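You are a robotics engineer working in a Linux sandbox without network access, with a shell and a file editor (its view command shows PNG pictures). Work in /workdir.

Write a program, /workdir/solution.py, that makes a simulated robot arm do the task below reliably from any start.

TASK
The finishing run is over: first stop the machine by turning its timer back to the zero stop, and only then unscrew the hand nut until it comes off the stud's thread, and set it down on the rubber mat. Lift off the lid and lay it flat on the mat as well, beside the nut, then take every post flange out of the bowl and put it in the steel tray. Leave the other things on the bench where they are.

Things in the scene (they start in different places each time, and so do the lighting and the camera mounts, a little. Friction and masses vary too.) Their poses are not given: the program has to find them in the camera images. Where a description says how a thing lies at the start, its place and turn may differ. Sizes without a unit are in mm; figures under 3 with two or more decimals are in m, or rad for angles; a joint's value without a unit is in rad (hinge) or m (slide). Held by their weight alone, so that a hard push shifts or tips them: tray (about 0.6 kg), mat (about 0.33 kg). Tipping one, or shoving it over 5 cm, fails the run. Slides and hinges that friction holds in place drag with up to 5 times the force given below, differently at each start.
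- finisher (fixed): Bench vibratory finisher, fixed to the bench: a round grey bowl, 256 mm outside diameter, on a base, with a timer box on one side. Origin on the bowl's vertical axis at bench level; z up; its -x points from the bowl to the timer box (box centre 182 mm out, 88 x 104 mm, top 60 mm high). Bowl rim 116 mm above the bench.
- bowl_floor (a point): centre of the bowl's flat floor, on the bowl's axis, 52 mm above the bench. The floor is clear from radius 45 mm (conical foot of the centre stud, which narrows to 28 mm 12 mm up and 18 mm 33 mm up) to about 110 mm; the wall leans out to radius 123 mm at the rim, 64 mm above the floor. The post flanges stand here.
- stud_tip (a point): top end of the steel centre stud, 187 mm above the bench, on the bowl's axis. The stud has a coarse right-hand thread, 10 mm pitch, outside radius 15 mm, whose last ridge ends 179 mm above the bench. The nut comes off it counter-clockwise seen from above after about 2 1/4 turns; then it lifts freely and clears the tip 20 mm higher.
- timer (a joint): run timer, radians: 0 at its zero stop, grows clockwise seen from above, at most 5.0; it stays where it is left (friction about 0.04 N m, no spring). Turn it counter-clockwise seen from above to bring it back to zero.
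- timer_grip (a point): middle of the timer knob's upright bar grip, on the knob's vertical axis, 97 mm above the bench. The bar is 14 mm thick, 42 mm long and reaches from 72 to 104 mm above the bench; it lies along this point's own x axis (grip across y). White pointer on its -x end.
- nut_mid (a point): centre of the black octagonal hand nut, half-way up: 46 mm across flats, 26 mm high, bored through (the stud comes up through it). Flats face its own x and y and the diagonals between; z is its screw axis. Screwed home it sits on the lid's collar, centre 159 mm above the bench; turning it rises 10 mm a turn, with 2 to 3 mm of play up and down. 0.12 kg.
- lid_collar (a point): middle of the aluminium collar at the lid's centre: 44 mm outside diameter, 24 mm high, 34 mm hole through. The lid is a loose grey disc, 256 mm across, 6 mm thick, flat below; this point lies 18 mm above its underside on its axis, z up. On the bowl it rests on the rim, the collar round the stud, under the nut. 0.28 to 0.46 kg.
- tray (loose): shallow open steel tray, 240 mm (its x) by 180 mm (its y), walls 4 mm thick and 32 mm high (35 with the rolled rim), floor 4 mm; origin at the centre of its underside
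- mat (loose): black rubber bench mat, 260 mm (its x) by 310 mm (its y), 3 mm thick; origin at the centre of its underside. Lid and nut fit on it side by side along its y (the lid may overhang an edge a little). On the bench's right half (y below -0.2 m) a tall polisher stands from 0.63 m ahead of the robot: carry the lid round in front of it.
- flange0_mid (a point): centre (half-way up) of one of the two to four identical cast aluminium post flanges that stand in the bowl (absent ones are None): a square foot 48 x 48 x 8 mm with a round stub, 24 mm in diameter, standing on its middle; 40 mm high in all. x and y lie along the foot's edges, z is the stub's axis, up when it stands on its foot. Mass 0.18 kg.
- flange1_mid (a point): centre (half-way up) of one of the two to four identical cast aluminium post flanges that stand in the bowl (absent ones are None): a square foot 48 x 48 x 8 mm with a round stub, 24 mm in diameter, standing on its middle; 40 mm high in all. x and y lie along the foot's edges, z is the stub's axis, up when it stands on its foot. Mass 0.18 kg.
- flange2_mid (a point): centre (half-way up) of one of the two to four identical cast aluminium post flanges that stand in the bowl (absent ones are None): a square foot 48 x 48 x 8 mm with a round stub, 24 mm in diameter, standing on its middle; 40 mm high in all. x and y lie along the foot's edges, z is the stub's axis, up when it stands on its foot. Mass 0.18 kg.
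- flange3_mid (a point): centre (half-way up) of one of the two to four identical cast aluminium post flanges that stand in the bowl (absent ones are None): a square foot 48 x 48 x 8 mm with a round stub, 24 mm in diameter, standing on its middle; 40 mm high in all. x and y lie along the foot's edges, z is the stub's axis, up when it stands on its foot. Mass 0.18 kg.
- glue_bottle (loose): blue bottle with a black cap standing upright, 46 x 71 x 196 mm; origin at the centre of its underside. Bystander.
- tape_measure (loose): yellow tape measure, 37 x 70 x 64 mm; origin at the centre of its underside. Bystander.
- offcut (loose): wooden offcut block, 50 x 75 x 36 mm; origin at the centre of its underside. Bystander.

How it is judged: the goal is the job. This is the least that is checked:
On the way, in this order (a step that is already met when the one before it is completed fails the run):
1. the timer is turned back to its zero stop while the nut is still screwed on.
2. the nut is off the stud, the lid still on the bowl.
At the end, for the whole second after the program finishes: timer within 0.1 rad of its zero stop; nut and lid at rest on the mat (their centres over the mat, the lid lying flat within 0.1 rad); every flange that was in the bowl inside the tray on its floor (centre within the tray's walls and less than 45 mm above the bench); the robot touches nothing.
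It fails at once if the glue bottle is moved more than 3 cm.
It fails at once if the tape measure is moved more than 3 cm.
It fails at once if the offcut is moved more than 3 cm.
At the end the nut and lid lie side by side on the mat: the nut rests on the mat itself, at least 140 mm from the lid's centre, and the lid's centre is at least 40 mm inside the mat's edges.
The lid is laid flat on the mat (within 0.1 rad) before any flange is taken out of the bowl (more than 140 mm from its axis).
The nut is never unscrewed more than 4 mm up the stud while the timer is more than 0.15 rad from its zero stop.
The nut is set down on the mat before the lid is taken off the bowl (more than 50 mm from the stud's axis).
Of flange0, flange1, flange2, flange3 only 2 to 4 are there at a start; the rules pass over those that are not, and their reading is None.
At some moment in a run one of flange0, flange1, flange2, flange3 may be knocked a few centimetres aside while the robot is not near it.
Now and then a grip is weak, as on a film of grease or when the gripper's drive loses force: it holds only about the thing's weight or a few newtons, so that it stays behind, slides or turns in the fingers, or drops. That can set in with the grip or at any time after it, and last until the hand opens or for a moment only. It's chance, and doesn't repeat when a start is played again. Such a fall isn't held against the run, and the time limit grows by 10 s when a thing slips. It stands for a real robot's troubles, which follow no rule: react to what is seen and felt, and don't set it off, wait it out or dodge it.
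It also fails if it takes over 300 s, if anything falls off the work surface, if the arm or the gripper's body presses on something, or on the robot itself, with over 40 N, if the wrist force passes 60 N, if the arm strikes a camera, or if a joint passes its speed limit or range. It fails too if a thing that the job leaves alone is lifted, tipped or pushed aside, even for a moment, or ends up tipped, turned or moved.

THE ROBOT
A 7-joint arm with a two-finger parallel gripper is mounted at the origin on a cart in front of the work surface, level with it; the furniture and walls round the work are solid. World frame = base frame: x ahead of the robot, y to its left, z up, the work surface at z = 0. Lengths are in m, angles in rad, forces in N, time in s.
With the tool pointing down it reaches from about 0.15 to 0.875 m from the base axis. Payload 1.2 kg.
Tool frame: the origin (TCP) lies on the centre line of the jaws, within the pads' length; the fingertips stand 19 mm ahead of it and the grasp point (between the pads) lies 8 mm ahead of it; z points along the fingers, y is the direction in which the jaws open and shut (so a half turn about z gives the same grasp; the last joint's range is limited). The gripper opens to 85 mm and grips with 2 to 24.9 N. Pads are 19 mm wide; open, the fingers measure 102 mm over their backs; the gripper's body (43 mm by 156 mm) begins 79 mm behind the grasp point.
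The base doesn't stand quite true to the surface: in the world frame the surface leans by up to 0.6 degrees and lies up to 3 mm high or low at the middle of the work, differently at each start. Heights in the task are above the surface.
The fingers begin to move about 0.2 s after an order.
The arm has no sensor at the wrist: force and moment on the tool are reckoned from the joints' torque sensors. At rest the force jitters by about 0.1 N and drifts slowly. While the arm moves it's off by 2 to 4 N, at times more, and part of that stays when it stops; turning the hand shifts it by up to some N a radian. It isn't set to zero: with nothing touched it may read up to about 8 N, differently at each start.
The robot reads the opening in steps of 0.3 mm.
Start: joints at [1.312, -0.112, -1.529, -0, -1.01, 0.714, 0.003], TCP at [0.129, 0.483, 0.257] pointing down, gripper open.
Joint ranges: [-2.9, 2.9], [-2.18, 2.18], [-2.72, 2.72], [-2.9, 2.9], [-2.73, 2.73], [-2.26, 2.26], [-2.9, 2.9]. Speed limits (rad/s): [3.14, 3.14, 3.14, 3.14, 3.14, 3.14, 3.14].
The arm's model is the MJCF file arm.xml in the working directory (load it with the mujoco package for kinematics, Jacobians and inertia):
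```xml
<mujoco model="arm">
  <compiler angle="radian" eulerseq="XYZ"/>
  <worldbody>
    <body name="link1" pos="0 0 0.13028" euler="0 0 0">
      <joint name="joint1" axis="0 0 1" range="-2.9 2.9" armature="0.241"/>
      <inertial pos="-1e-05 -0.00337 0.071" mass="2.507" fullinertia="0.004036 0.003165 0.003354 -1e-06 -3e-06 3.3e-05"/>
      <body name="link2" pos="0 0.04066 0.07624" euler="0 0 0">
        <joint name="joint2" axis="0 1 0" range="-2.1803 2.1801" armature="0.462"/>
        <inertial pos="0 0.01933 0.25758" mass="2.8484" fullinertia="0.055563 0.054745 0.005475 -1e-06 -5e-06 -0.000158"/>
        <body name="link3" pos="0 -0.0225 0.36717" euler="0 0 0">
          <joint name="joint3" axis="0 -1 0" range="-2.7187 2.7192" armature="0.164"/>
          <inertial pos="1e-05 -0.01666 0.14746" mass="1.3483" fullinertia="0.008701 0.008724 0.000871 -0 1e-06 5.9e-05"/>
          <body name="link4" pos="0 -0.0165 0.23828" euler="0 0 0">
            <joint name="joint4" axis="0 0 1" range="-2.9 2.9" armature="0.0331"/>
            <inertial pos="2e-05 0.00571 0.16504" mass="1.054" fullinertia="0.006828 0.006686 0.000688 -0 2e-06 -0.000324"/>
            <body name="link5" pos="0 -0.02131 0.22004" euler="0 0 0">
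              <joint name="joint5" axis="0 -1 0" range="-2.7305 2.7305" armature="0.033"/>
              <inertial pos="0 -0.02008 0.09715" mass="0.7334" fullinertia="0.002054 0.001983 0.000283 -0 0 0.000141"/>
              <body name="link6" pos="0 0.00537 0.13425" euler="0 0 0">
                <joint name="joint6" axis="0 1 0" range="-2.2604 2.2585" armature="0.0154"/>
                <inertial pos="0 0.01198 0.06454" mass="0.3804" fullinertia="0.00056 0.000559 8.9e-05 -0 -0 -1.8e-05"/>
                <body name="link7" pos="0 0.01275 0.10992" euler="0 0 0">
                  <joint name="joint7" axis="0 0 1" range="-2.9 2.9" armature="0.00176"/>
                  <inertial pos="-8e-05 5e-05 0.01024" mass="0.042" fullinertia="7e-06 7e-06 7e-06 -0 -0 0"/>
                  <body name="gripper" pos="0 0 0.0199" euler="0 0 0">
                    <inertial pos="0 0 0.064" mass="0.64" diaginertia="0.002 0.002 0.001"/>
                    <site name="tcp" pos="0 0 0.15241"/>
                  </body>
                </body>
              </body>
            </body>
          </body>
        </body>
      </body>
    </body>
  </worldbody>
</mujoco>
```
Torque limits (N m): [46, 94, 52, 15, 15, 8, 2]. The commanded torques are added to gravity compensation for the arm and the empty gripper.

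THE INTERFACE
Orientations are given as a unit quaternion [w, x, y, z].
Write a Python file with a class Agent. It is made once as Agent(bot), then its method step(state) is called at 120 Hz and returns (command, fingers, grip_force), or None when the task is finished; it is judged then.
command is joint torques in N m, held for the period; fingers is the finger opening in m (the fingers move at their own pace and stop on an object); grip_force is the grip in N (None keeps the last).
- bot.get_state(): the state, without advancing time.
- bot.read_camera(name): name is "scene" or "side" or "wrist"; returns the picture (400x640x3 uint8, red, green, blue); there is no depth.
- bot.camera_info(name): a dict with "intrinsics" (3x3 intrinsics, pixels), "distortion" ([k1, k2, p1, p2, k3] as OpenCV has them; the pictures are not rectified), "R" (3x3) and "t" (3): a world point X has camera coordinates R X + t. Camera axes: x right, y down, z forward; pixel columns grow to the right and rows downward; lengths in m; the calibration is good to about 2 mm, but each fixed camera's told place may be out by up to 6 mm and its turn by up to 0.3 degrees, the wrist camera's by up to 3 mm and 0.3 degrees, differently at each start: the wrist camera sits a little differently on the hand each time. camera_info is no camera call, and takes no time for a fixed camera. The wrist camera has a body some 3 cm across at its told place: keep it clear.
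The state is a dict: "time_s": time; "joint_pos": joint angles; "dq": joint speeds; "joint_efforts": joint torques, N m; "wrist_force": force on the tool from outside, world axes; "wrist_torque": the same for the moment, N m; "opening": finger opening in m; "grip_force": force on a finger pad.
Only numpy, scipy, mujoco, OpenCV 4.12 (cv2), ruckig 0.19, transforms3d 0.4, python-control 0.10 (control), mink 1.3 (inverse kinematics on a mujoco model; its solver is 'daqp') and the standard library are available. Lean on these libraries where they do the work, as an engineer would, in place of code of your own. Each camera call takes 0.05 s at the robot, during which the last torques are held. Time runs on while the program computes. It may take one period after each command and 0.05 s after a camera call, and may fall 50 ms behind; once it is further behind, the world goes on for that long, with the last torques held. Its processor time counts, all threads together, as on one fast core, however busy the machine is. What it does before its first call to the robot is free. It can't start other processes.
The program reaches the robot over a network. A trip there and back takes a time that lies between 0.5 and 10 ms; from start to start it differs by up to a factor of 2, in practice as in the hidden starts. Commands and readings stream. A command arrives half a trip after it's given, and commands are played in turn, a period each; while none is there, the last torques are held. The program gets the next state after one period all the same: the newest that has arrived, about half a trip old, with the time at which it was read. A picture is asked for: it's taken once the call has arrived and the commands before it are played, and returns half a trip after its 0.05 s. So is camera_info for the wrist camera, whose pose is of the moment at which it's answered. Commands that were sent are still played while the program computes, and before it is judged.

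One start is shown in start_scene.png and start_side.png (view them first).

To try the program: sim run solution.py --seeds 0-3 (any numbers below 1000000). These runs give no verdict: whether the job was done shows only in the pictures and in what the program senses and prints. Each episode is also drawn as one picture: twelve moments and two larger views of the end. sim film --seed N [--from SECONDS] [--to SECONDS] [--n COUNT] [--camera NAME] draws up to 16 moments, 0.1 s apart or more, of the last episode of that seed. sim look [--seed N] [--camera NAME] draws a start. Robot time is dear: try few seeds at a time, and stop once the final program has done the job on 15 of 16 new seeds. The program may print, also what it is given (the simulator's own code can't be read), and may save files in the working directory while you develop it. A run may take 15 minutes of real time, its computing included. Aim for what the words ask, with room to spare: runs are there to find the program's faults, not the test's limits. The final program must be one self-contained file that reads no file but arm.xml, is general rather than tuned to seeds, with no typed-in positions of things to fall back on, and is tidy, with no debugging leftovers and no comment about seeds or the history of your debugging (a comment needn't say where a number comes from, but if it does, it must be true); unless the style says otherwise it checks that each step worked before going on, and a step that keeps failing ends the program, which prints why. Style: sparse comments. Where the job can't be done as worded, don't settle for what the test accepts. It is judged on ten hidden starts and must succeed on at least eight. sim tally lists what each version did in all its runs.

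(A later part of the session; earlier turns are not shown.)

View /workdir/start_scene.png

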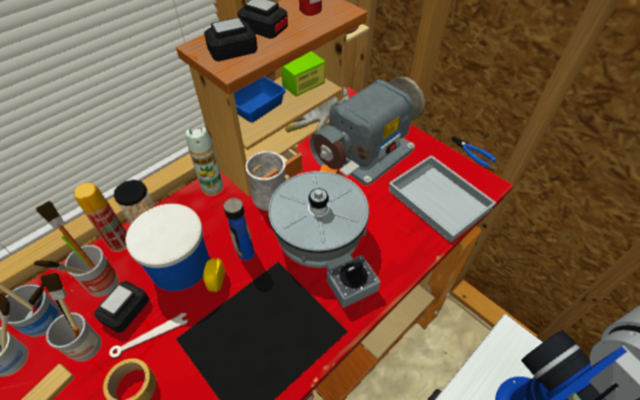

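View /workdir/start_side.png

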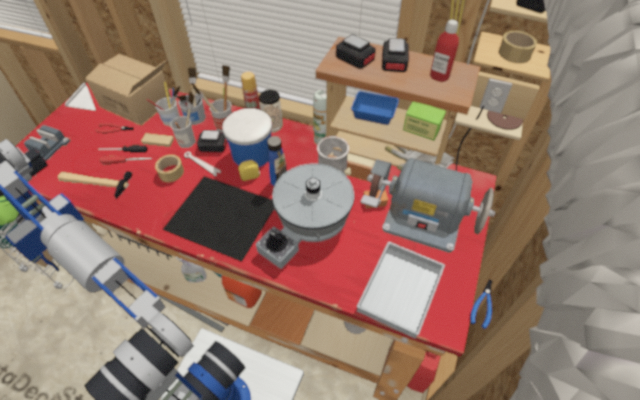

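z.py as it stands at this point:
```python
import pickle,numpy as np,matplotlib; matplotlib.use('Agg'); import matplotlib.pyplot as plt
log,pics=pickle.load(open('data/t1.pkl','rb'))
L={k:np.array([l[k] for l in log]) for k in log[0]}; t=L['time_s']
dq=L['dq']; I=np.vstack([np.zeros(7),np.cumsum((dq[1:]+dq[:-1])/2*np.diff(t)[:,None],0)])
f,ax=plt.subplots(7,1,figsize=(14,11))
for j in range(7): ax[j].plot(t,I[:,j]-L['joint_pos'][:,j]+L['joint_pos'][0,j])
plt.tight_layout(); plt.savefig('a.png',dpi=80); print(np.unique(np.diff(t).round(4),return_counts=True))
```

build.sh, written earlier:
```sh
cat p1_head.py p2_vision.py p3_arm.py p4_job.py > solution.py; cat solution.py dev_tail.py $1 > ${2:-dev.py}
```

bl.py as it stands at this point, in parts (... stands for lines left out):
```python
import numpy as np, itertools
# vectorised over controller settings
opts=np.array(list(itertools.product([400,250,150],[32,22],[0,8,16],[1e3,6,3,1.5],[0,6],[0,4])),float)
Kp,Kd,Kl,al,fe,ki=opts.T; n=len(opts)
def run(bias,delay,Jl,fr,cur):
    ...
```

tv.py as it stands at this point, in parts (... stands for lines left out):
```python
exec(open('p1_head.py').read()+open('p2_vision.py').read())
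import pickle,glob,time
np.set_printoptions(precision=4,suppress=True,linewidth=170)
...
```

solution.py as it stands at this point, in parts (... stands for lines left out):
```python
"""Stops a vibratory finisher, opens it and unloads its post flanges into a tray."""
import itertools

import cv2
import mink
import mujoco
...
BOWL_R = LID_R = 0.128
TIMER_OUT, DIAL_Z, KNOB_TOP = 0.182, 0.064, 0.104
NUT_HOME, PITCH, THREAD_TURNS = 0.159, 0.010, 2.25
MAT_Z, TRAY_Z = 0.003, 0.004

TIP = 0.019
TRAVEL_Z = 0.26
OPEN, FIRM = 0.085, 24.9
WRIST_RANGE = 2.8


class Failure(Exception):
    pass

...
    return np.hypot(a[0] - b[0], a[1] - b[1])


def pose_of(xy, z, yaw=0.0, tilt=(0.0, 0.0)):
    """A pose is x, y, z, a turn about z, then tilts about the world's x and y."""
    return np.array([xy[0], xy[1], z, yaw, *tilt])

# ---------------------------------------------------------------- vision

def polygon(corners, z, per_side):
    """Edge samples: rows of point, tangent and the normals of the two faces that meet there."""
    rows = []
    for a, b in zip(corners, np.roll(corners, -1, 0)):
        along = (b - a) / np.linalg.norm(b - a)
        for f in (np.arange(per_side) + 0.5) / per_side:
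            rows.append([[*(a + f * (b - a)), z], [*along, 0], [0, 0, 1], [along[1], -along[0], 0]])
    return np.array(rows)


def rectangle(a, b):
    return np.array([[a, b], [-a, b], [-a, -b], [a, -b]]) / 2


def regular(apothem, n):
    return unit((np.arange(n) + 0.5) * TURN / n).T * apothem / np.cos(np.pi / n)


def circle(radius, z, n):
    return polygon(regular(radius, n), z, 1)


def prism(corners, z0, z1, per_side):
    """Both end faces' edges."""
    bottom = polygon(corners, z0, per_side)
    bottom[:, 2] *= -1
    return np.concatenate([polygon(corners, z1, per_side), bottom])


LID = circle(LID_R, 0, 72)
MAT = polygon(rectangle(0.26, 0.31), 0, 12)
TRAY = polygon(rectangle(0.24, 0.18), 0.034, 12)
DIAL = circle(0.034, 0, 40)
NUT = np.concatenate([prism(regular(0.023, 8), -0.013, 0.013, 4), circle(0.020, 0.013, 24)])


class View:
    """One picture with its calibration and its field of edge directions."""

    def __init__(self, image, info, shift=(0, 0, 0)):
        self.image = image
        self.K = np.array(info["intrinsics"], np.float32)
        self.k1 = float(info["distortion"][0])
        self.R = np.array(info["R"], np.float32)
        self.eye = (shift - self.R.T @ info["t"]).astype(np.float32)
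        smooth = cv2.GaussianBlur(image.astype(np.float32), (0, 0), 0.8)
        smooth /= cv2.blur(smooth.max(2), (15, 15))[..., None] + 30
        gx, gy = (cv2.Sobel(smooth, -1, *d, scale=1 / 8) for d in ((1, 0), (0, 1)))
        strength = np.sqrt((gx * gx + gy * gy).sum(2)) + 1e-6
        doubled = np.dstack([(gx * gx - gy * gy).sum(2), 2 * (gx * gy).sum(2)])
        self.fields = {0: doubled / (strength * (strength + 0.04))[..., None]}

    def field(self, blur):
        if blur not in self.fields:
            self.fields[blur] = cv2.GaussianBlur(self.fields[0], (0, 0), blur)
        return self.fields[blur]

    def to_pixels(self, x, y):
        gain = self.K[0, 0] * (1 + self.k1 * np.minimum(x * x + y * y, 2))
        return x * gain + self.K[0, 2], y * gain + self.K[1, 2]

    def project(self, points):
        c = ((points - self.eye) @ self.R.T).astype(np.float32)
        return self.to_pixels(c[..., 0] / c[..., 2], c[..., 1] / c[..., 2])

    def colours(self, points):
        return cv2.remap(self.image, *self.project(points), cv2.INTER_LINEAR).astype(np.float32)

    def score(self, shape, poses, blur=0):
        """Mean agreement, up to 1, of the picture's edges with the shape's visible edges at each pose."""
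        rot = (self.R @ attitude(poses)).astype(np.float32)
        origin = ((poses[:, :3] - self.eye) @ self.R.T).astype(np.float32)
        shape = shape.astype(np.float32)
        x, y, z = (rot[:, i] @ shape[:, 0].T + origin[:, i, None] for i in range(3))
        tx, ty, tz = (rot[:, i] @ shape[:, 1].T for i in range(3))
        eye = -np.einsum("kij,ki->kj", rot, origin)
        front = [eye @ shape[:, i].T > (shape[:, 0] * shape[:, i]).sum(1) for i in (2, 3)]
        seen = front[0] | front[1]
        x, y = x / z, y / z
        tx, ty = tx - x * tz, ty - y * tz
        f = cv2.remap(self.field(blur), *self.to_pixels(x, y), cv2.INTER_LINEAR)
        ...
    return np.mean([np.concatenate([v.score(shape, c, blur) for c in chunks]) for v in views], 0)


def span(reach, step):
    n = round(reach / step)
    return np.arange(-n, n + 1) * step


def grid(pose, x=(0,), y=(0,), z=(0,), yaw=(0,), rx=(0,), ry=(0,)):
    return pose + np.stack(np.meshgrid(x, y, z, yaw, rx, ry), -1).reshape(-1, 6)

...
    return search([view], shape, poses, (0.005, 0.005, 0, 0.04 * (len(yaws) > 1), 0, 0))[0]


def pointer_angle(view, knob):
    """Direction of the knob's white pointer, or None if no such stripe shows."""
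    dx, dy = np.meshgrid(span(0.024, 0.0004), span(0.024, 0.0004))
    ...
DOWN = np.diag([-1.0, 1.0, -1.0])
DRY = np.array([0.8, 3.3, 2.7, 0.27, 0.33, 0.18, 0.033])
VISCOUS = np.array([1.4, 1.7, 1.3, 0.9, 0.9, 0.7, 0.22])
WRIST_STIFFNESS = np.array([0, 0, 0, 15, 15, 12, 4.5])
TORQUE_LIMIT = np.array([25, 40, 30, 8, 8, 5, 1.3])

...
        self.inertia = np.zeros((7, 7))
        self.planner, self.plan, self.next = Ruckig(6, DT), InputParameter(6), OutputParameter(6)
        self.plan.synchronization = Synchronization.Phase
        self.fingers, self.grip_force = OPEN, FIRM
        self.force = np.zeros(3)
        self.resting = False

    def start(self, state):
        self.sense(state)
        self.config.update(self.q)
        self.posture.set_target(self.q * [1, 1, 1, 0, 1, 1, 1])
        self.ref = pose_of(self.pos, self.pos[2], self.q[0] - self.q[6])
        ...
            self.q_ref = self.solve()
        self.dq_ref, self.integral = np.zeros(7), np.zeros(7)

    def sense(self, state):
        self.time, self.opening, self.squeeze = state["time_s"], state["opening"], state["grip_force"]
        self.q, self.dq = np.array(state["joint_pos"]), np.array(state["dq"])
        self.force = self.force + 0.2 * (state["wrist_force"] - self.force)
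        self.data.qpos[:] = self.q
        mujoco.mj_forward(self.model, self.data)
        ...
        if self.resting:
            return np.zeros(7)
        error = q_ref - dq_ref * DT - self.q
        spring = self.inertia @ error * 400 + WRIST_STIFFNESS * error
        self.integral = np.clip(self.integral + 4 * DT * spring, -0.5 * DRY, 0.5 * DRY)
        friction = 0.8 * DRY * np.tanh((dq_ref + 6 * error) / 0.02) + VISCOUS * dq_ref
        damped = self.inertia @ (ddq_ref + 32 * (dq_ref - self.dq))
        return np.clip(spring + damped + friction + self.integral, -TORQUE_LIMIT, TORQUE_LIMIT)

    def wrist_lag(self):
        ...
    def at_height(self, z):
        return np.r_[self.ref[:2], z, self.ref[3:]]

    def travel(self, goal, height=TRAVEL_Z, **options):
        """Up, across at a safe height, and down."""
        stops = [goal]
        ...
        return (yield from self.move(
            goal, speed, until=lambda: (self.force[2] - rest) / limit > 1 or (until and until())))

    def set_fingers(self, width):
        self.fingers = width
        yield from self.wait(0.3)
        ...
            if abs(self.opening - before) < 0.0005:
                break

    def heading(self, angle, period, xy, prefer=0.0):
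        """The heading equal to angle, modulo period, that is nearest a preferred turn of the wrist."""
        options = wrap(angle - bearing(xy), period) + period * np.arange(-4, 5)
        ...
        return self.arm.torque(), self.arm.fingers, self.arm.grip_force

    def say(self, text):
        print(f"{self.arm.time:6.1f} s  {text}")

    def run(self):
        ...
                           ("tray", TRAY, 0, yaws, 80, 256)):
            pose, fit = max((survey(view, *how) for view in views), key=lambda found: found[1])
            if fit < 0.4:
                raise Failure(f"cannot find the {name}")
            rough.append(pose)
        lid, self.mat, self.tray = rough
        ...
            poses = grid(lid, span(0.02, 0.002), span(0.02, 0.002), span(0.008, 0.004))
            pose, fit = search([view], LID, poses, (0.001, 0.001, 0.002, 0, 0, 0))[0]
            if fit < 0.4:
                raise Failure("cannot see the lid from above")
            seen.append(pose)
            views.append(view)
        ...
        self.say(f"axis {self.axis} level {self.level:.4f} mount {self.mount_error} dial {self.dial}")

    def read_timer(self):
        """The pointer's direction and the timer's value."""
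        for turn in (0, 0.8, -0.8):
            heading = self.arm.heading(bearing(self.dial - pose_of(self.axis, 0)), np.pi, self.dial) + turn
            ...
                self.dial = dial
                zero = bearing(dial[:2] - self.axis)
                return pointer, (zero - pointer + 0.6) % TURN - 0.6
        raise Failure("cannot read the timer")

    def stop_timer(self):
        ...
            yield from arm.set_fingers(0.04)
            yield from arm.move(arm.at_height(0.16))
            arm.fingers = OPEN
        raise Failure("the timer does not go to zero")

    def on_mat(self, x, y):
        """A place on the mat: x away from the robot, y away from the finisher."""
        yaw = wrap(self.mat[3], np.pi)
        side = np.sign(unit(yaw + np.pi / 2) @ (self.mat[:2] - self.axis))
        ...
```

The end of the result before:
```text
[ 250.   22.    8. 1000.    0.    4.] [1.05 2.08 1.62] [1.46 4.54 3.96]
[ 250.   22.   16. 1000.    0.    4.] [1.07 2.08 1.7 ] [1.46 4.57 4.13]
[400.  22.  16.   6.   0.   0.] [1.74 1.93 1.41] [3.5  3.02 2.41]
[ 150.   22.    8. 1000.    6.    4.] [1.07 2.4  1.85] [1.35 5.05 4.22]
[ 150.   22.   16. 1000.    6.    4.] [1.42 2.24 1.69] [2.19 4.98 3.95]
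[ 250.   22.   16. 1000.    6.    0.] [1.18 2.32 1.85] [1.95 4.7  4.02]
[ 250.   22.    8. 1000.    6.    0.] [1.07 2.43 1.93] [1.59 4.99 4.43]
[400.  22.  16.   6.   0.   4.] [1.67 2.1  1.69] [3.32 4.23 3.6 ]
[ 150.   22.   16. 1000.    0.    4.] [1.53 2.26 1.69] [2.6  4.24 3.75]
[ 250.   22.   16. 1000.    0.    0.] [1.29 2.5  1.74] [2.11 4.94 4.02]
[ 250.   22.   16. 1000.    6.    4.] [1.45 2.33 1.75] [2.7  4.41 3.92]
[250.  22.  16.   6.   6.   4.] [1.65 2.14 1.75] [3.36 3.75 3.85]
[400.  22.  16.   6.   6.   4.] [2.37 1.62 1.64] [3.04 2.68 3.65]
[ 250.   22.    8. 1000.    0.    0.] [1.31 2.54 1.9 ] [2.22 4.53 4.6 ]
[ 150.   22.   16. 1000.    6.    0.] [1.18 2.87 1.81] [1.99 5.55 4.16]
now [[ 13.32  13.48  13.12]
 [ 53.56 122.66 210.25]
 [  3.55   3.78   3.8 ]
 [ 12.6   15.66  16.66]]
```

```bash
cd /workdir; sed -i 's/product(\[400,250,150\],\[32,22\],\[0,8,16\],\[1e3,6,3,1.5\],\[0,6\],\[0,4\])/product([400,250,150,100],[32,22,16,12,8],[0,8,16,22],[1e3,12,6],[0,3,6],[0,2,4])/' bl.py; python bl.py
```

```text
[ 250.    8.   22. 1000.    6.    2.] [0.95 1.21 0.3 ] [1.73 1.65 0.33]
[ 150.    8.   22. 1000.    6.    4.] [0.96 1.18 0.37] [1.89 1.84 0.49]
[ 400.    8.   22. 1000.    6.    0.] [0.92 1.05 0.7 ] [1.38 1.68 1.41]
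[ 250.    8.   22. 1000.    0.    2.] [1.2  1.12 0.35] [1.88 1.64 0.39]
[ 250.    8.   22. 1000.    6.    4.] [0.76 1.29 0.64] [1.68 1.85 1.67]
[ 250.   12.   22. 1000.    6.    4.] [0.73 1.29 0.68] [1.86 1.83 1.86]
[ 150.    8.   16. 1000.    3.    4.] [1.09 1.27 0.4 ] [2.16 1.62 0.5 ]
[ 400.    8.   22. 1000.    3.    0.] [0.95 1.09 0.72] [1.39 1.75 1.4 ]
[ 150.    8.   16. 1000.    6.    4.] [0.92 1.5  0.35] [2.1  2.01 0.4 ]
[ 250.    8.   22. 1000.    3.    4.] [0.87 1.33 0.66] [1.73 1.88 1.75]
[ 250.   12.   22. 1000.    3.    4.] [0.83 1.35 0.69] [1.9  1.85 1.89]
[ 250.    8.   22. 1000.    3.    0.] [1.1  1.26 0.51] [1.48 1.32 0.7 ]
[ 150.   12.   22. 1000.    6.    4.] [1.19 1.32 0.36] [2.   2.09 0.52]
[ 250.    8.   16. 1000.    3.    0.] [1.16 1.22 0.53] [1.61 1.49 0.72]
[ 150.    8.   22. 1000.    3.    4.] [1.15 1.37 0.4 ] [1.97 1.84 0.54]
now [[ 13.32  13.48  13.12]
 [ 53.56 122.66 210.25]
 [  3.55   3.78   3.8 ]
 [ 12.6   15.66  16.66]]
```

```bash
cd /workdir; python - <<'E'
import re
s=open('p1_head.py').read()
s=s.replace("import itertools\n","import itertools\nfrom collections import namedtuple\n")
s=s.replace("MAT_Z, TRAY_Z = 0.003, 0.004\n","MAT_Z, TRAY_Z, LID_THICKNESS = 0.003, 0.004, 0.006\nPOLISHER_X = 0.63\n")
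open('p1_head.py','w').write(s)

s=open('p2_vision.py').read()
a=s.index("def polygon"); b=s.index("class View")
s=s[:a]+'''def polygon(corners, z, per_side):
    """Edge samples: rows of point, tangent and the normals of the two faces that meet there."""
    rows = []
    for a, b in zip(corners, np.roll(corners, -1, 0)):
        along = (b - a) / np.linalg.norm(b - a)
        for f in (np.arange(per_side) + 0.5) / per_side:
            rows.append([[*(a + f * (b - a)), z], [*along, 0], [0, 0, 1], [along[1], -along[0], 0]])
    return np.array(rows)


def rectangle(a, b):
    return np.array([[a, b], [-a, b], [-a, -b], [a, -b]]) / 2


def regular(apothem, n):
    return unit((np.arange(n) + 0.5) * TURN / n).T * apothem / np.cos(np.pi / n)


def circle(radius, z, n):
    return polygon(regular(radius, n), z, 1)


def marking(radius, z, n, centre=(0, 0), facing=1):
    """A circle on a flat face, seen from that side only."""
    rows = polygon(regular(radius, n) + centre, z, 1)
    rows[:, 2:] = [0, 0, facing]
    return rows


def prism(corners, z0, z1, per_side):
    bottom = polygon(corners, z0, per_side)
    bottom[:, 2] *= -1
    return np.concatenate([polygon(corners, z1, per_side), bottom])


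def flanks(corners, heights):
    """A prism's lengthwise edges; they count only where they form its outline."""
    normals = polygon(corners, 0, 1)[:, 3]
    return np.array([[[*corner, z], [0, 0, 1], a, b] for z in heights
                     for corner, a, b in zip(corners, normals, np.roll(normals, 1, 0))])


def turned(shape, pitch):
    return shape @ Rotation.from_euler("y", pitch).as_matrix().T


LID = np.concatenate([circle(LID_R, 0, 72), marking(0.017, 0.024, 12), marking(0.022, 0.024, 12)])
MAT = polygon(rectangle(0.26, 0.31), 0, 12)
TRAY = polygon(rectangle(0.242, 0.182), 0.034, 12)
DIAL = circle(0.034, 0, 40)
SCREWED_NUT = np.concatenate([prism(regular(0.023, 8), -0.013, 0.013, 4), marking(0.020, 0.013, 24)])
NUT = np.concatenate([prism(regular(0.023, 8), -0.013, 0.013, 3), marking(0.020, 0.013, 16),
                      marking(0.016, 0.013, 16), marking(0.016, -0.013, 16, facing=-1),
                      flanks(regular(0.023, 8), span(0.009, 0.0045))])
FLANGE = np.concatenate([prism(rectangle(0.048, 0.048), -0.02, -0.012, 8), circle(0.012, 0.02, 10),
                         marking(0.0075, 0.02, 14), flanks(regular(0.012, 16), 0.008 + span(0.01, 0.005)),
                         *[marking(0.003, -0.012, 6, hole) for hole in rectangle(0.033, 0.033)]])

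# A way for a thing to lie: its edges, its centre's height, its symmetry about the vertical, the fingertips'
# height when they take it, and the grips it offers, each as jaw direction, width and point taken.
Rest = namedtuple("Rest", "name shape height period tip grips")
Found = namedtuple("Found", "rest pose fit")
NUT_RESTS = [
    Rest("flat", NUT, 0.013, TURN / 8, 0.004, [(k * TURN / 8, 0.046, (0, 0, 0)) for k in range(4)]),
    Rest("upturned", turned(NUT, np.pi), 0.013, TURN / 8, 0.004, [(k * TURN / 8, 0.046, (0, 0, 0)) for k in range(4)]),
    Rest("on its side", turned(NUT, np.pi / 2), 0.023, TURN, 0.01,
         [(0, 0.026, (0, 0, 0)), (np.pi / 2, 0.046, (0, 0, 0))])]
FLANGE_RESTS = [
    Rest("standing", FLANGE, 0.02, TURN / 4, 0.013, [(k * np.pi / 18, 0.024, (0, 0, 0.006)) for k in range(18)]),
    Rest("on its side", turned(FLANGE, np.pi / 2 + np.arctan2(12, 32)), 0.0182, TURN, 0.007,
         [(np.pi / 2 + a, 0.048, (-0.012, 0, 0)) for a in (0, -0.25, 0.25)]
         + [(a, 0.044, (-0.002, 0, 0)) for a in (0, -0.25, 0.25)]),
    Rest("upturned", turned(FLANGE, np.pi), 0.02, TURN / 4, 0.022,
         [(k * np.pi / 2 + a, 0.048, (0, 0, 0.016)) for k in (0, 1) for a in (0, -0.25, 0.25)])]


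'''+s[b:]
sp='''def span(reach, step):
    n = round(reach / step)
    return np.arange(-n, n + 1) * step


'''
s=s.replace(sp,'')
h=open('p1_head.py').read().replace("def pose_of",sp+"def pose_of"); open('p1_head.py','w').write(h)
s=s.replace("        seen = front[0] | front[1]\n","""        flank = np.abs((shape[:, 2] * shape[:, 3]).sum(1) - 0.75) < 0.24
        seen = (front[0] | front[1]) & ~(front[0] & front[1] & flank)
""")
s=s.replace('''def pointer_angle''','''def detect(views, rests, places, least):
    """Small things lying at any of the places (poses on their support), best first."""
    found = []
    for rest in rests:
        yaws = np.arange(0, rest.period - 0.01, TURN / 24)
        poses = (places[:, None] + grid(pose_of((0, 0), rest.height), yaw=yaws)).reshape(-1, 6)
        scores = score(views, rest.shape[::2], poses, 2)
        for _ in range(7):
            start = poses[scores.argmax()].copy()
            scores[np.hypot(*(poses - start)[:, :2].T) < 0.012] = -1
            pose, fit = refine(views, rest.shape, start, (0.002, 0.002, 0.002, 0.1, 0, 0))
            if least - 0.15 < fit < least + 0.1:
                leaning = refine(views, rest.shape, pose, (0.001, 0.001, 0.002, 0.05, 0.1, 0.1), (1, 0))
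                if leaning[1] > fit + 0.08:
                    pose, fit = leaning[0], leaning[1] - 0.04
            if fit > least and pose[2] > start[2] - 0.012:
                found.append(Found(rest, pose, fit))
    kept = []
    for thing in sorted(found, key=lambda f: -f.fit):
        if all(distance(thing.pose, other.pose) > 0.032 for other in kept):
            kept.append(thing)
    return kept


def pointer_angle''')
open('p2_vision.py','w').write(s)

s=open('p3_arm.py').read()
s=s.replace("WRIST_STIFFNESS =","""# Joint 1's backlash lies between the motor, whose speed is read, and the link, whose angle is read:
# most of its damping therefore comes from the link's speed.
STIFFNESS = np.array([250, 400, 400, 400, 400, 400, 400])
MOTOR_DAMPING = np.array([10, 32, 32, 32, 32, 32, 32])
LINK_DAMPING = np.array([20, 0, 0, 0, 0, 0, 0])
WRIST_STIFFNESS =""")
s=s.replace("""    def start(self, state):
        self.sense(state)""","""    def start(self, state):
        self.time, self.q, self.link_dq = state["time_s"], np.array(state["joint_pos"]), np.zeros(7)
        self.sense(state)""")
s=s.replace("""    def sense(self, state):
""","""    def sense(self, state):
        if state["time_s"] > self.time:
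            self.link_dq = (state["joint_pos"] - self.q) / (state["time_s"] - self.time)
""")
s=s.replace("self.inertia @ error * 400","self.inertia @ (STIFFNESS * error)").replace("4 * DT * spring","3 * DT * spring").replace("6 * error","4 * error")
s=s.replace("""        damped = self.inertia @ (ddq_ref + 32 * (dq_ref - self.dq))
""","""        damping = MOTOR_DAMPING * (dq_ref - self.dq) + LINK_DAMPING * (dq_ref - self.link_dq)
        damped = self.inertia @ (ddq_ref + damping)
""")
s=s.replace("        self.fingers, self.grip_force = OPEN, FIRM\n","        self.fingers, self.held_width = OPEN, 0.0\n")
a=s.index("    def travel"); b=s.index("    def set_fingers")
s=s[:a]+'''    def blocked(self):
        lag = self.ref[:3] - self.pos - 2 * DT * np.array(self.plan.current_velocity[:3])
        return np.linalg.norm(lag) > 0.014

    def relax(self):
        """Takes the load off a contact."""
        yield from self.move(np.r_[self.pos + [0, 0, 0.0005], self.ref[3:]])

    def travel(self, goal, height=TRAVEL_Z, **options):
        """Up, across at a safe height, and down; returns True if `until` stopped it."""
        if distance(self.ref, goal) > 0.02:
            if self.ref[2] < height - 0.02:
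                if (yield from self.move(self.at_height(height), blend=0.015, **options)):
                    return True
            if goal[2] < height:
                if (yield from self.move(pose_of(goal, height, goal[3]), blend=0.004, **options)):
                    return True
        return (yield from self.move(goal, **options))

    def feel(self, goal, limit, speed=0.03, until=lambda: False):
        """Moves slowly to the goal; returns True if a lasting vertical force (limit > 0: upward) stops it."""
        forces = []
        for _ in self.wait(0.2):
            forces.append(self.force[2])
            yield

        def load():
            return (self.force[2] - np.mean(forces[12:])) / limit

        while (yield from self.move(goal, speed, until=lambda: load() > 1 or self.blocked() or until())):
            yield from self.wait(0.08)
            if until():
                break
            if load() > 0.7 or self.blocked():
                yield from self.relax()
                return True
        return False

'''+s[b:]
s=s.replace('''    def heading(''','''    def grip(self, width, tolerance=0.006):
        """Closes the hand; returns whether it has a firm hold of something of that width."""
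        yield from self.set_fingers(0)
        self.held_width = self.opening
        return abs(self.opening - width) < tolerance and self.squeeze > 0.6 * FIRM

    def lost(self):
        return self.opening < 0.75 * self.held_width

    def release(self):
        yield from self.set_fingers(min(self.held_width + 0.02, OPEN))

    def heading(''')
open('p3_arm.py','w').write(s)
E
cat > p4_job.py <<'E'
# ---------------------------------------------------------------- job

def hand_points(opening):
    """Points on the fingers, the body and the camera, in a frame at the TCP with x along the heading and z up."""
    fingers = itertools.product((-0.01, 0.01), (opening / 2, opening / 2 + 0.009), (-TIP, 0, 0.025, 0.05))
    body = itertools.product((-0.022, 0.022), np.linspace(0, 0.078, 7), (0.071,))
    camera = itertools.product((0.058, 0.078, 0.098), (0, 0.022), (0.11,))
    half = np.array([*fingers, *body, *camera])
    return np.concatenate([half, half * [1, -1, 1]])


class Agent:
    def __init__(self, bot):
        self.bot, self.arm = bot, Arm()
        self.mount_error = np.zeros(2)
        self.lid_on = True
        self.arm.start(bot.get_state())
        self.job = self.run()

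    def step(self, state):
        self.arm.sense(state)
        try:
            next(self.job)
        except StopIteration:
            return None
        return self.arm.torque(), self.arm.fingers, FIRM

    def say(self, text):
        print(f"{self.arm.time:6.1f} s  {text}")

    def run(self):
        try:
            yield from self.find_things()
            yield from self.stop_timer()
            yield from self.remove_nut(self.axis)
            yield from self.remove_lid()
            yield from self.unload()
            yield from self.stop_timer()
            self.say("done")
        except Failure as failure:
            self.say(f"stopped: {failure}")
            yield from self.arm.set_fingers(OPEN)
        yield from self.arm.move(self.arm.at_height(TRAVEL_Z))
        yield from self.arm.wait(0.3)

    # ---- looking

    def look(self, camera="wrist"):
        """Takes a picture at rest. Joint friction holds the arm still while the picture is worked on."""
        yield from self.arm.wait(0.25)
        self.arm.resting = True
        yield from self.arm.wait(0.05)
        shift = np.append(spin(self.mount_error, self.arm.ref[3]), 0) * (camera == "wrist")
        view = View(self.bot.read_camera(camera), self.bot.camera_info(camera), shift)
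        self.arm.resting = False
        return view

    def look_at(self, xy, z, heading=0.0, offset=0.035, height=TRAVEL_Z):
        """A wrist picture from TCP height z, the TCP set back from xy along the heading by offset."""
        yield from self.arm.travel(pose_of(xy[:2] - offset * unit(heading), z, heading), height)
        return (yield from self.look())

    def look_twice(self, xy, z=0.29):
        self.arm.fingers = OPEN
        step = np.array([0, np.copysign(0.035, self.arm.ref[1] - xy[1])])
        return [(yield from self.look_at(xy[:2] + step, z)), (yield from self.look_at(xy[:2] - step, z))]

    def find_things(self):
        yaws = span(np.pi / 2, np.pi / 36)
        views = [(yield from self.look("side")), (yield from self.look("scene"))]
        rough = []
        for name, *how in (("finisher", LID, LID_Z, [0], 60, 256), ("mat", MAT, MAT_Z, yaws, 0, 120),
                           ("tray", TRAY, 0, yaws, 80, 256)):
            pose, fit = max((survey(view, *how) for view in views), key=lambda found: found[1])
            if fit < 0.4:
                raise Failure(f"cannot find the {name}")
            rough.append(pose)
        lid, self.mat, self.tray = rough

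        # Opposite headings show the lid displaced equally both ways by the camera's mounting error.
        seen, views = [], []
        for heading in bearing(lid) + np.array([np.pi, -np.pi]) / 2:
            views.append((yield from self.look_at(lid, TRAVEL_Z, heading, 0)))
            poses = grid(lid, span(0.02, 0.002), span(0.02, 0.002), span(0.008, 0.004))
            pose, fit = search(views[-1:], LID[:72], poses, (0.001, 0.001, 0.002, 0, 0, 0))[0]
            if fit < 0.4:
                raise Failure("cannot see the lid from above")
            seen.append(pose)
        middle = np.mean(seen, 0)
        self.axis, self.level = middle[:2], middle[2] - LID_Z
        self.mount_error = spin(self.axis - seen[1][:2], -heading)

        ring = np.array([pose_of(self.axis + TIMER_OUT * unit(a), DIAL_Z + self.level) for a in span(np.pi, 0.01)])
        self.dial, fit = max((search([v], DIAL, ring, (0.002, 0.002, 0, 0, 0, 0))[0] for v in views),
                             key=lambda found: found[1])
        if fit < 0.4:
            raise Failure("cannot find the timer")
        self.mat = self.refit([(yield from self.look_at(self.mat, 0.3))], MAT, self.mat, "mat")

    def refit(self, views, shape, pose, name):
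        poses = grid(pose, span(0.02, 0.004), span(0.02, 0.004), yaw=span(0.06, 0.03))
        pose, fit = search(views, shape, poses, (0.002, 0.002, 0.002, 0.01, 0, 0), keep=2)[0]
        if fit < 0.35:
            raise Failure(f"cannot see the {name} from above")
        return pose

    def places(self, xy, reach, step=0.005):
        """Poses on whatever surface lies round xy."""
        poses = grid(pose_of(xy, self.level + MAT_Z), span(reach, step), span(reach, step))
        poses = poses[np.hypot(*(poses[:, :2] - xy[:2]).T) <= reach]
        radius = np.hypot(*(poses[:, :2] - self.axis).T)
        poses[np.hypot(*(poses - self.dial)[:, :2].T) < 0.055, 2] = self.dial[2]
        poses[radius < BOWL_R, 2] = self.level + (LID_Z if self.lid_on else FLOOR_Z)
        return poses[radius > 0.04]

    def hunt(self, rests, xy, least, wanted=lambda thing: True):
        """Looks for a loose thing at xy, then further round it."""
        for shift in ((0, 0), (0, 0.15), (0, -0.15), (-0.1, 0), (0.1, 0)):
            centre = np.clip(xy[:2] + shift, (0.4, -0.5), (0.68, 0.5))
            views = yield from self.look_twice(centre, 0.31)
            for thing in detect(views, rests, self.places(centre, 0.16), least):
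                if wanted(thing):
                    return thing
        return None

    # ---- handling

    def in_tray(self, xy):
        """How far inside the tray's outline points are."""
        local = (xy[..., :2] - self.tray[:2]) @ attitude(self.tray)[:2, :2]
        return ((0.12, 0.09) - np.abs(local)).min(-1)

    def clearance(self, pose, opening, others):
        """The least gap between the hand at this pose and what is known to stand round it."""
        points = hand_points(opening) @ attitude(pose).T + pose[:3]
        xy, z = points[:, :2], points[:, 2] - self.level

        def post(centre, radius, top):
            return np.maximum(np.hypot(*(xy - centre[:2]).T) - radius, z - top)

        radius = np.hypot(*(xy - self.axis).T)
        wall = np.interp(z, (FLOOR_Z, RIM_Z), (0.11, 0.123))
        gaps = [post(self.axis, np.interp(z, (FLOOR_Z, 0.064, 0.085, 0.12), (0.045, 0.028, 0.018, 0.015)), STUD_Z),
                np.maximum.reduce([wall - radius, radius - BOWL_R, z - LID_Z]),
                post(self.dial, 0.06, 0.06), post(self.dial, 0.022, KNOB_TOP),
                np.maximum(np.abs(self.in_tray(xy)) - 0.004, z - 0.035),
                np.maximum.reduce([POLISHER_X - xy[:, 0], 0.16 - radius, z - 0.22]) + 0.005]
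        for other in others:
            gaps.append(post(other.pose, 0.013 if other.rest.name == "standing" else 0.028,
                             other.pose[2] - self.level + 0.022))
        return np.min(gaps)

    def best_pose(self, options, others=()):
        """Of (position, jaw direction, opening) options, the index, hand pose and gap with most room."""
        ranked = []
        for index, (position, jaws, opening) in enumerate(options):
            for side in (1, -1):
                turn = wrap(jaws + side * np.pi / 2 - bearing(position))
                if abs(turn) < WRIST_RANGE:
                    pose = pose_of(position, position[2], bearing(position) + turn)
                    gap = self.clearance(pose, opening, others)
                    ranked.append((min(gap, 0.02) - 0.001 * abs(turn), index, pose, gap))
        return max(ranked, key=lambda option: option[0])[1:]

    def grasp_for(self, thing, others):
        rest, options = thing.rest, []
        for jaws, width, point in rest.grips:
            xy = (thing.pose[:3] + attitude(thing.pose) @ point)[:2]
            z = thing.pose[2] - rest.height + rest.tip + TIP
            options.append((np.append(xy, z), thing.pose[3] + jaws, width + 0.018))
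        index, pose, gap = self.best_pose(options, others)
        return pose, rest.grips[index][1], gap

    def pick(self, thing, others=()):
        """Takes a nut or a flange. Returns the TCP's height above its underside, or None."""
        arm = self.arm
        pose, width, _ = self.grasp_for(thing, others)
        arm.fingers = OPEN
        view = yield from self.look_at(pose, max(pose[2] + 0.1, 0.225), pose[3], 0.02)
        poses = grid(thing.pose, span(0.008, 0.002), span(0.008, 0.002))
        seen, fit = search([view], thing.rest.shape, poses, (0.001, 0.001, 0, 0.04, 0, 0), keep=1)[0]
        if fit < 0.35:
            self.say("it is not where it was")
            return None
        pose, width, gap = self.grasp_for(thing._replace(pose=seen), others)
        if gap < -0.008:
            raise Failure("no room for the hand round a thing to be picked up")
        arm.fingers = width + 0.018
        yield from arm.move(pose_of(pose, arm.ref[2], pose[3]))
        yield from arm.move(arm.at_height(pose[2] + 0.045), 0.15, until=arm.blocked)
        yield from arm.feel(pose, 7, 0.04)
        if arm.ref[2] < pose[2] + 0.012:
            if (yield from arm.grip(width, 0.009)):
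                return arm.ref[2] - seen[2] + thing.rest.height
            yield from arm.set_fingers(width + 0.018)
        self.say("no firm grip")
        yield from arm.move(arm.at_height(TRAVEL_Z), 0.15)
        return None

    def carry(self, *stops, speed=0.22):
        """Takes what is held through the stops; returns whether it is still in the hand."""
        arm = self.arm
        for stop in stops:
            blend = 0.0 if stop is stops[-1] else 0.015
            if (yield from arm.move(stop, speed, 1.2, lambda: arm.lost() or arm.blocked(), blend)):
                break
        if arm.lost():
            self.say("it slipped out of the hand")
            return False
        if distance(arm.ref, stops[-1]) > 0.005 or abs(arm.ref[2] - stops[-1][2]) > 0.005:
            self.say("it caught on something")
            yield from arm.relax()
            yield from arm.feel(arm.at_height(0.02), 8, until=arm.lost)
            yield from arm.release()
            return False
        return True

    def set_down(self, pose, weight):
        """Lowers what is held until it rests, which should be at this pose of the hand, and lets go."""
        arm = self.arm
        if (yield from self.carry(pose_of(pose, arm.ref[2], pose[3]), pose + [0, 0, 0.035, 0, 0, 0])):
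            yield from arm.feel(arm.at_height(pose[2] - 0.012), weight + 4, until=arm.lost)
            yield from arm.release()
            yield from arm.move(arm.at_height(arm.ref[2] + 0.05), 0.15, blend=0.01)

    # ---- timer

    def read_timer(self):
        """The pointer's direction and the timer's value."""
        self.arm.fingers = OPEN
        for turn in (0, 0.8, -0.8):
            heading = bearing(self.axis - self.dial[:2]) + turn
            height = 0.19 if distance(self.arm.ref, self.dial) < 0.09 else TRAVEL_Z
            view = yield from self.look_at(self.dial, 0.19, heading, 0.078, height)
            poses = grid(self.dial, span(0.01, 0.001), span(0.01, 0.001))
            dial, fit = search([view], DIAL, poses, (0.001, 0.001, 0, 0, 0, 0), keep=1)[0]
            pointer = pointer_angle(view, np.append(dial[:2], KNOB_TOP + self.level))
            if fit > 0.4 and pointer is not None:
                self.dial = dial
                zero = bearing(dial[:2] - self.axis)
                return pointer, (zero - pointer + 0.6) % TURN - 0.6
        raise Failure("cannot read the timer")

    def stop_timer(self):
        arm, felt_stop = self.arm, False
        for _ in range(6):
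            pointer, value = yield from self.read_timer()
            self.say(f"timer reads {value:.2f} rad")
            if value < (0.07 if felt_stop else 0.05):
                return
            start = arm.heading(pointer, np.pi, self.dial, prefer=-value / 2 - 0.2)
            arm.fingers = 0.04
            yield from arm.move(pose_of(self.dial, 0.14, start))
            if not (yield from arm.feel(arm.at_height(0.08 + TIP + self.level), 8, 0.05)):
                if (yield from arm.grip(0.014)):
                    limit = bearing(self.dial) + WRIST_RANGE
                    for angle, rate in ((value - 0.2, 1.5), (value + 0.25, 0.4)):
                        goal = pose_of(arm.ref, arm.ref[2], np.clip(start + angle, start, limit))
                        felt_stop = yield from arm.move(goal, turn=rate, until=lambda: arm.wrist_lag() > 0.09)
                        if felt_stop:
                            break
                    yield from arm.move(pose_of(arm.ref, arm.ref[2], arm.q[0] - arm.q[6] + 0.02))
                yield from arm.set_fingers(max(0.04, arm.opening + 0.008))
            yield from arm.move(arm.at_height(0.19), blend=0.03)
        raise Failure("the timer does not go to zero")

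    # ---- nut

    def on_mat(self, x, y):
        """A place on the mat: x away from the robot, y away from the finisher."""
        yaw = wrap(self.mat[3], np.pi)
        side = np.sign(unit(yaw + np.pi / 2) @ (self.mat[:2] - self.axis))
        return self.mat[:2] + spin((x, y * side), yaw)

    def unscrew(self):
        """Returns the TCP's height above the nut's underside once it is held clear, None if it is not on the stud."""
        arm, home = self.arm, NUT_HOME + self.level
        for _ in range(9):
            arm.fingers = OPEN
            view = yield from self.look_at(self.axis, 0.245, bearing(self.axis) - 2.5, 0, 0.245)
            poses = grid(pose_of(self.axis, home + 0.016), z=span(0.022, 0.001), yaw=span(0.39, 0.05))
            nut, fit = search([view], SCREWED_NUT, poses, (0.0007, 0.0007, 0.001, 0.03, 0, 0))[0]
            if fit < 0.5:
                return None
            self.say(f"nut is {1000 * (nut[2] - home):.0f} mm up the stud")
            start = arm.heading(nut[3], TURN / 8, self.axis, prefer=-WRIST_RANGE)
            yield from arm.move(pose_of(self.axis, nut[2] - 0.008 + TIP, start), 0.1, until=arm.blocked)
            if (yield from arm.grip(0.047)):
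                stroke = bearing(self.axis) + WRIST_RANGE - start
                rise = PITCH * stroke / TURN
                yield from arm.move(pose_of(self.axis, arm.ref[2] + rise + 0.001, start + stroke),
                                    until=lambda: arm.lost() or arm.wrist_lag() > 0.15)
                if nut[2] + rise - home > PITCH * (THREAD_TURNS - 0.5) and not arm.lost():
                    caught = yield from arm.feel(arm.at_height(STUD_Z + self.level + 0.035), -8, until=arm.lost)
                    if not caught and not arm.lost():
                        return 0.005 + TIP
                yield from arm.move(pose_of(arm.ref, arm.ref[2], arm.q[0] - arm.q[6]))
            yield from arm.set_fingers(0.07)
        raise Failure("the nut does not come off")

    def nut_in_place(self, nut):
        return distance(nut.pose, self.on_mat(*NUT_SPOT)) < 0.012 and nut.pose[2] < self.mat[2] + nut.rest.height + 0.007

    def remove_nut(self, where):
        arm, spot = self.arm, self.on_mat(*NUT_SPOT)
        for _ in range(6):
            above = None
            if self.lid_on and distance(where, self.axis) < 0.04:
                above = yield from self.unscrew()
            if above is None:
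                nut = yield from self.hunt(NUT_RESTS, where, NUT_FIT)
                if nut is None:
                    raise Failure("cannot find the nut")
                self.say(f"nut lies {nut.rest.name} at {nut.pose[:3].round(3)}")
                if self.nut_in_place(nut):
                    return
                above = yield from self.pick(nut)
            if above is not None and (yield from self.carry(arm.at_height(TRAVEL_Z))):
                position = np.append(spot, self.mat[2] + above)
                pose = self.best_pose([(position, self.mat[3], 0.066)])[1]
                yield from self.set_down(pose, 1.2)
            where = arm.pos[:2]
        raise Failure("the nut does not stay on the mat")

    # ---- lid

    def find_lid(self, where):
        """The pose of the centre of the lid's top, lying flat or leaning."""
        for shift in ((0, 0), (-0.05, 0.12), (-0.05, -0.12)):
            centre = np.clip(where + shift, (0.4, -0.5), (0.68, 0.5))
            views = yield from self.look_twice(centre, 0.33)
            steps = (0.004, 0.004, 0.006, 0, 0.04, 0.04)
            flat = grid(pose_of(centre, self.level), span(0.12, 0.006), span(0.16, 0.006), (0.009, LID_Z))
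            pose, fit = search(views, LID, flat, steps, keep=2)[0]
            if fit < 0.6:
                leaning = grid(pose_of(centre, self.level), span(0.12, 0.015), span(0.18, 0.015),
                               np.arange(0.02, 0.2, 0.02), (0,), span(0.75, 0.15), span(0.75, 0.15))
                slope = np.hypot(leaning[:, 4], leaning[:, 5])
                leaning = leaning[(slope < 0.8) & (leaning[:, 2] > LID_R * np.sin(slope) - 0.01)]
                leaning = leaning[np.argsort(-score(views, LID[:72:3], leaning, 5))[:3000]]
                pose, fit = search(views, LID, leaning, (0.008, 0.008, 0.01, 0, 0.08, 0.08), 4, 10)[0]
                pose, fit = refine(views, LID, pose, np.array(steps) / 2)
            if fit > 0.45:
                return pose
        raise Failure("cannot find the lid")

    def take_lid(self, lid):
        """Grips the collar and lifts the lid to travel height; returns whether that worked."""
        arm = self.arm
        normal = attitude(lid)[:, 2]
        on_stud = distance(lid, self.axis) < 0.008
        if np.hypot(*normal[:2]) < 0.08:
            normal = np.array([0, 0, 1.0])
            position = np.append(self.axis if on_stud else lid[:2], lid[2] + 0.004 + TIP)
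            pose = self.best_pose([(position, jaws, 0.07) for jaws in np.arange(0, np.pi, 0.4)])[1]
        else:
            position = lid[:3] + normal * (0.004 + TIP)
            pose = pose_of(position, position[2], arm.heading(bearing(normal), np.pi, position), lid[4:])
        back = np.r_[normal, 0, 0, 0]
        arm.fingers = 0.07
        yield from arm.travel(pose + 0.05 * back)
        yield from arm.feel(pose, 8, 0.05)
        if np.linalg.norm(arm.ref[:3] - pose[:3]) < 0.012 and (yield from arm.grip(0.044)):
            caught = yield from arm.feel(arm.at_height(TRAVEL_Z), -18, 0.06, arm.lost)
            if not caught and not arm.lost():
                return True
            if not arm.lost():
                yield from arm.feel(arm.at_height(pose[2]), 8, until=arm.lost)
        self.say("the lid did not come up")
        yield from arm.set_fingers(0.07)
        yield from arm.move(arm.ref + 0.04 * back, 0.1)
        return False

    def remove_lid(self):
        arm, where, spot = self.arm, self.axis, self.on_mat(*LID_SPOT)
        for _ in range(6):
            lid = yield from self.find_lid(where)
            tilt = np.hypot(*lid[4:])
            self.say(f"lid lies at {lid[:3].round(3)}, tilted {tilt:.2f} rad")
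            if distance(lid, spot) < 0.015 and tilt < 0.06 and lid[2] < self.mat[2] + LID_THICKNESS + 0.007:
                self.lid_on = False
                return (yield from self.remove_nut(self.on_mat(*NUT_SPOT)))
            if (yield from self.take_lid(lid)):
                heading = arm.ref[3] + bearing(spot) - bearing(arm.ref)
                front = (min(arm.ref[0], POLISHER_X - LID_R - 0.005), arm.ref[1] + 0.25 * (spot[1] - arm.ref[1]))
                if (yield from self.carry(pose_of(front, TRAVEL_Z, arm.ref[3]), pose_of(spot, TRAVEL_Z, heading))):
                    yield from self.set_down(arm.at_height(self.mat[2] + LID_THICKNESS + 0.004 + TIP), 4.5)
            where = arm.pos[:2]
        raise Failure("the lid does not stay on the mat")

    # ---- flanges

    def flanges_in_bowl(self):
        views = yield from self.look_twice(self.axis, TRAVEL_Z)
        return detect(views, FLANGE_RESTS, self.places(self.axis, 0.1, 0.004), FLANGE_FIT)

    def flanges_in_tray(self, views):
        self.tray = self.refit(views, TRAY, self.tray, "tray")
        places = self.places(self.tray, 0.15)
        found = detect(views, FLANGE_RESTS, places[self.in_tray(places) > 0.01], FLANGE_FIT)
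        return [flange for flange in found if self.in_tray(flange.pose) > 0]

    def delivered(self, flange):
        return self.in_tray(flange.pose) > 0.012 and flange.pose[2] < self.tray[2] + TRAY_Z + flange.rest.height + 0.009

    def deliver(self, flange, others):
        """Moves one flange to a free place in the tray."""
        arm = self.arm
        above = yield from self.pick(flange, others)
        if above is None:
            return
        lookout = pose_of(self.tray[:2] - (0.045, 0), TRAVEL_Z + 0.01)
        if not (yield from self.carry(arm.at_height(TRAVEL_Z), lookout)):
            return
        there = self.flanges_in_tray([(yield from self.look())])
        spots = [self.tray[:2] + spin(local, self.tray[3])
                 for local in itertools.product(span(0.07, 0.0175), span(0.042, 0.021))]
        spot = max(spots, key=lambda s: min([0.08] + [distance(s, f.pose) for f in there])
                   + 0.1 * distance(s, self.tray) - 0.02 * s[0])
        position = np.append(spot, self.tray[2] + TRAY_Z + above)
        options = [(position, self.tray[3] + k * np.pi / 4, arm.opening + 0.02) for k in range(4)]
        yield from self.set_down(self.best_pose(options, there)[1], 1.8)

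    def unload(self):
        arm, total, let_go = self.arm, 0, []
        for _ in range(12):
            in_bowl = yield from self.flanges_in_bowl()
            total = max(total, len(in_bowl), 2)
            self.say(f"{len(in_bowl)} of {total} flanges in the bowl")
            if in_bowl:
                rests = [(flange, [f for f in in_bowl if f is not flange]) for flange in in_bowl]
                flange, others = max(rests, key=lambda r: min(self.grasp_for(*r)[2], 0.01) + 0.01 * r[0].fit)
            else:
                others = self.flanges_in_tray((yield from self.look_twice(self.tray)))
                others = [f for f in others if self.delivered(f)]
                self.say(f"{len(others)} of {total} flanges in the tray")
                if len(others) >= total:
                    return
                where = min(let_go, key=self.in_tray, default=self.tray[:2])
                flange = yield from self.hunt(FLANGE_RESTS, where, FLANGE_FIT, lambda f: not self.delivered(f))
                if flange is None:
                    raise Failure("a flange is missing")
                self.say(f"a flange lies {flange.rest.name} at {flange.pose[:3].round(3)}")
            yield from self.deliver(flange, others)
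            let_go.append(arm.pos[:2])
        raise Failure("the flanges do not get into the tray")
E
python - <<'E'
s=open('/workdir/p1_head.py').read()
s=s.replace("WRIST_RANGE = 2.8\n","WRIST_RANGE = 2.8\nNUT_SPOT, LID_SPOT = (-0.06, -0.12), (-0.005, 0.04)\nNUT_FIT, FLANGE_FIT = 0.45, 0.45\n")
open('/workdir/p1_head.py','w').write(s)
E
sh build.sh; cat > off.py <<'E'
exec(open('solution.py').read())
import pickle,glob,time,sys
np.set_printoptions(precision=4,suppress=True,linewidth=170)
def load(tag):
    L,pics,V=pickle.load(open(f'data/r_{tag}.pkl','rb'))
    a=Agent.__new__(Agent); vars(a).update(V); a.lid_on=False
    return a,pics,lambda *i:[View(*pics[k][:2]) for k in i]
def draw(im,v,shape,pose,col=(0,255,0)):
    u,w=v.project(shape[:,0]@attitude(pose).T+pose[:3])
    for a,b in zip(u,w): cv2.circle(im,(int(a*16),int(b*16)),6,col,-1,shift=4)
def pr(F):
    for f in F: print('  ',f.rest.name,f.pose,round(f.fit,2))
E
cat > z.py <<'E'
exec(open('off.py').read())
a,pics,V=load('0872')
for idx in ((13,),(13,14),(14,15),(16,)):
    t=time.time(); pr(detect(V(*idx),FLANGE_RESTS,a.places(a.axis,.1,.004),.25)); print(time.time()-t)
pr(detect(V(11,12),NUT_RESTS,a.places(np.array([.42,.26]),.16),.2))
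pr(detect(V(10),NUT_RESTS,a.places(np.array([.42,.26]),.16),.2))
E
python z.py
```

```text
   standing [0.6789 0.0259 0.0686 0.7354 0.     0.    ] 0.72
   standing [ 0.5439 -0.0396  0.0701  0.1243  0.      0.    ] 0.71
   standing [ 0.6429 -0.0931  0.0694  0.2993  0.      0.    ] 0.71
   standing [0.5969 0.0591 0.0776 0.3993 0.     0.    ] 0.65
   on its side [ 0.5929 -0.0704  0.0686 -0.0875  0.      0.    ] 0.37
   upturned [ 0.5567 -0.0791  0.0709  1.434   0.      0.    ] 0.31
0.4390256404876709
   standing [0.6784 0.0244 0.0754 0.7354 0.     0.    ] 0.68
   standing [0.5962 0.0596 0.0741 0.3986 0.     0.    ] 0.67
   standing [ 0.5449 -0.0406  0.0734  0.1243  0.      0.    ] 0.64
   standing [ 0.6434 -0.0921  0.0769  0.2993  0.      0.    ] 0.62
   on its side [0.5309 0.0021 0.0656 5.9464 0.25   0.    ] 0.35
1.1148996353149414
   standing [0.6777 0.0244 0.0806 0.7354 0.     0.    ] 0.65
   standing [ 0.5469 -0.0396  0.0799  0.1243  0.      0.    ] 0.63
   standing [0.5969 0.0594 0.0806 0.3861 0.     0.    ] 0.62
   standing [ 0.6432 -0.0901  0.0819  0.2993  0.      0.    ] 0.61
   on its side [ 0.5324  0.0054  0.0713 -0.2    -0.1     0.    ] 0.39
1.0287542343139648
   standing [0.5964 0.0616 0.0744 0.3861 0.     0.    ] 0.71
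   standing [ 0.6434 -0.0926  0.0699  0.2993  0.      0.    ] 0.7
   standing [ 0.5454 -0.0394  0.0729  0.1243  0.      0.    ] 0.7
   standing [0.6794 0.0266 0.0704 0.7479 0.     0.    ] 0.69
   on its side [0.6419 0.0704 0.0706 4.4756 0.     0.    ] 0.5
   upturned [ 0.5664 -0.0829  0.0721  0.075   0.      0.    ] 0.34
0.41025400161743164
   flat [ 0.419   0.2677  0.0231 -0.1625  0.      0.    ] 0.7
   on its side [0.3475 0.1293 0.0311 2.3937 0.     0.    ] 0.34
   on its side [0.279  0.294  0.0224 5.111  0.     0.    ] 0.32
   on its side [0.449  0.116  0.0881 2.668  0.     0.    ] 0.31
   flat [ 0.3855  0.1338  0.0116 -0.1257  0.      0.    ] 0.23
   upturned [0.3382 0.1738 0.0166 0.0875 0.     0.    ] 0.21
   flat [0.4185 0.2693 0.0146 0.6486 0.     0.    ] 0.73
   on its side [0.2985 0.23   0.0296 4.7624 0.     0.    ] 0.47
   on its side [0.4965 0.213  0.0211 1.4465 0.     0.    ] 0.44
   on its side [0.372  0.416  0.0226 3.0916 0.     0.    ] 0.43
   on its side [0.4627 0.2177 0.0334 1.459  0.     0.    ] 0.39
   upturned [0.4527 0.1045 0.0984 0.5243 0.     0.    ] 0.33
   upturned [ 0.331   0.22    0.0179  0.6986 -0.05    0.2   ] 0.31
   upturned [ 0.3432  0.2663  0.0301  0.1736 -0.1     0.15  ] 0.31
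   flat [0.3825 0.217  0.0214 0.2243 0.     0.    ] 0.22
```

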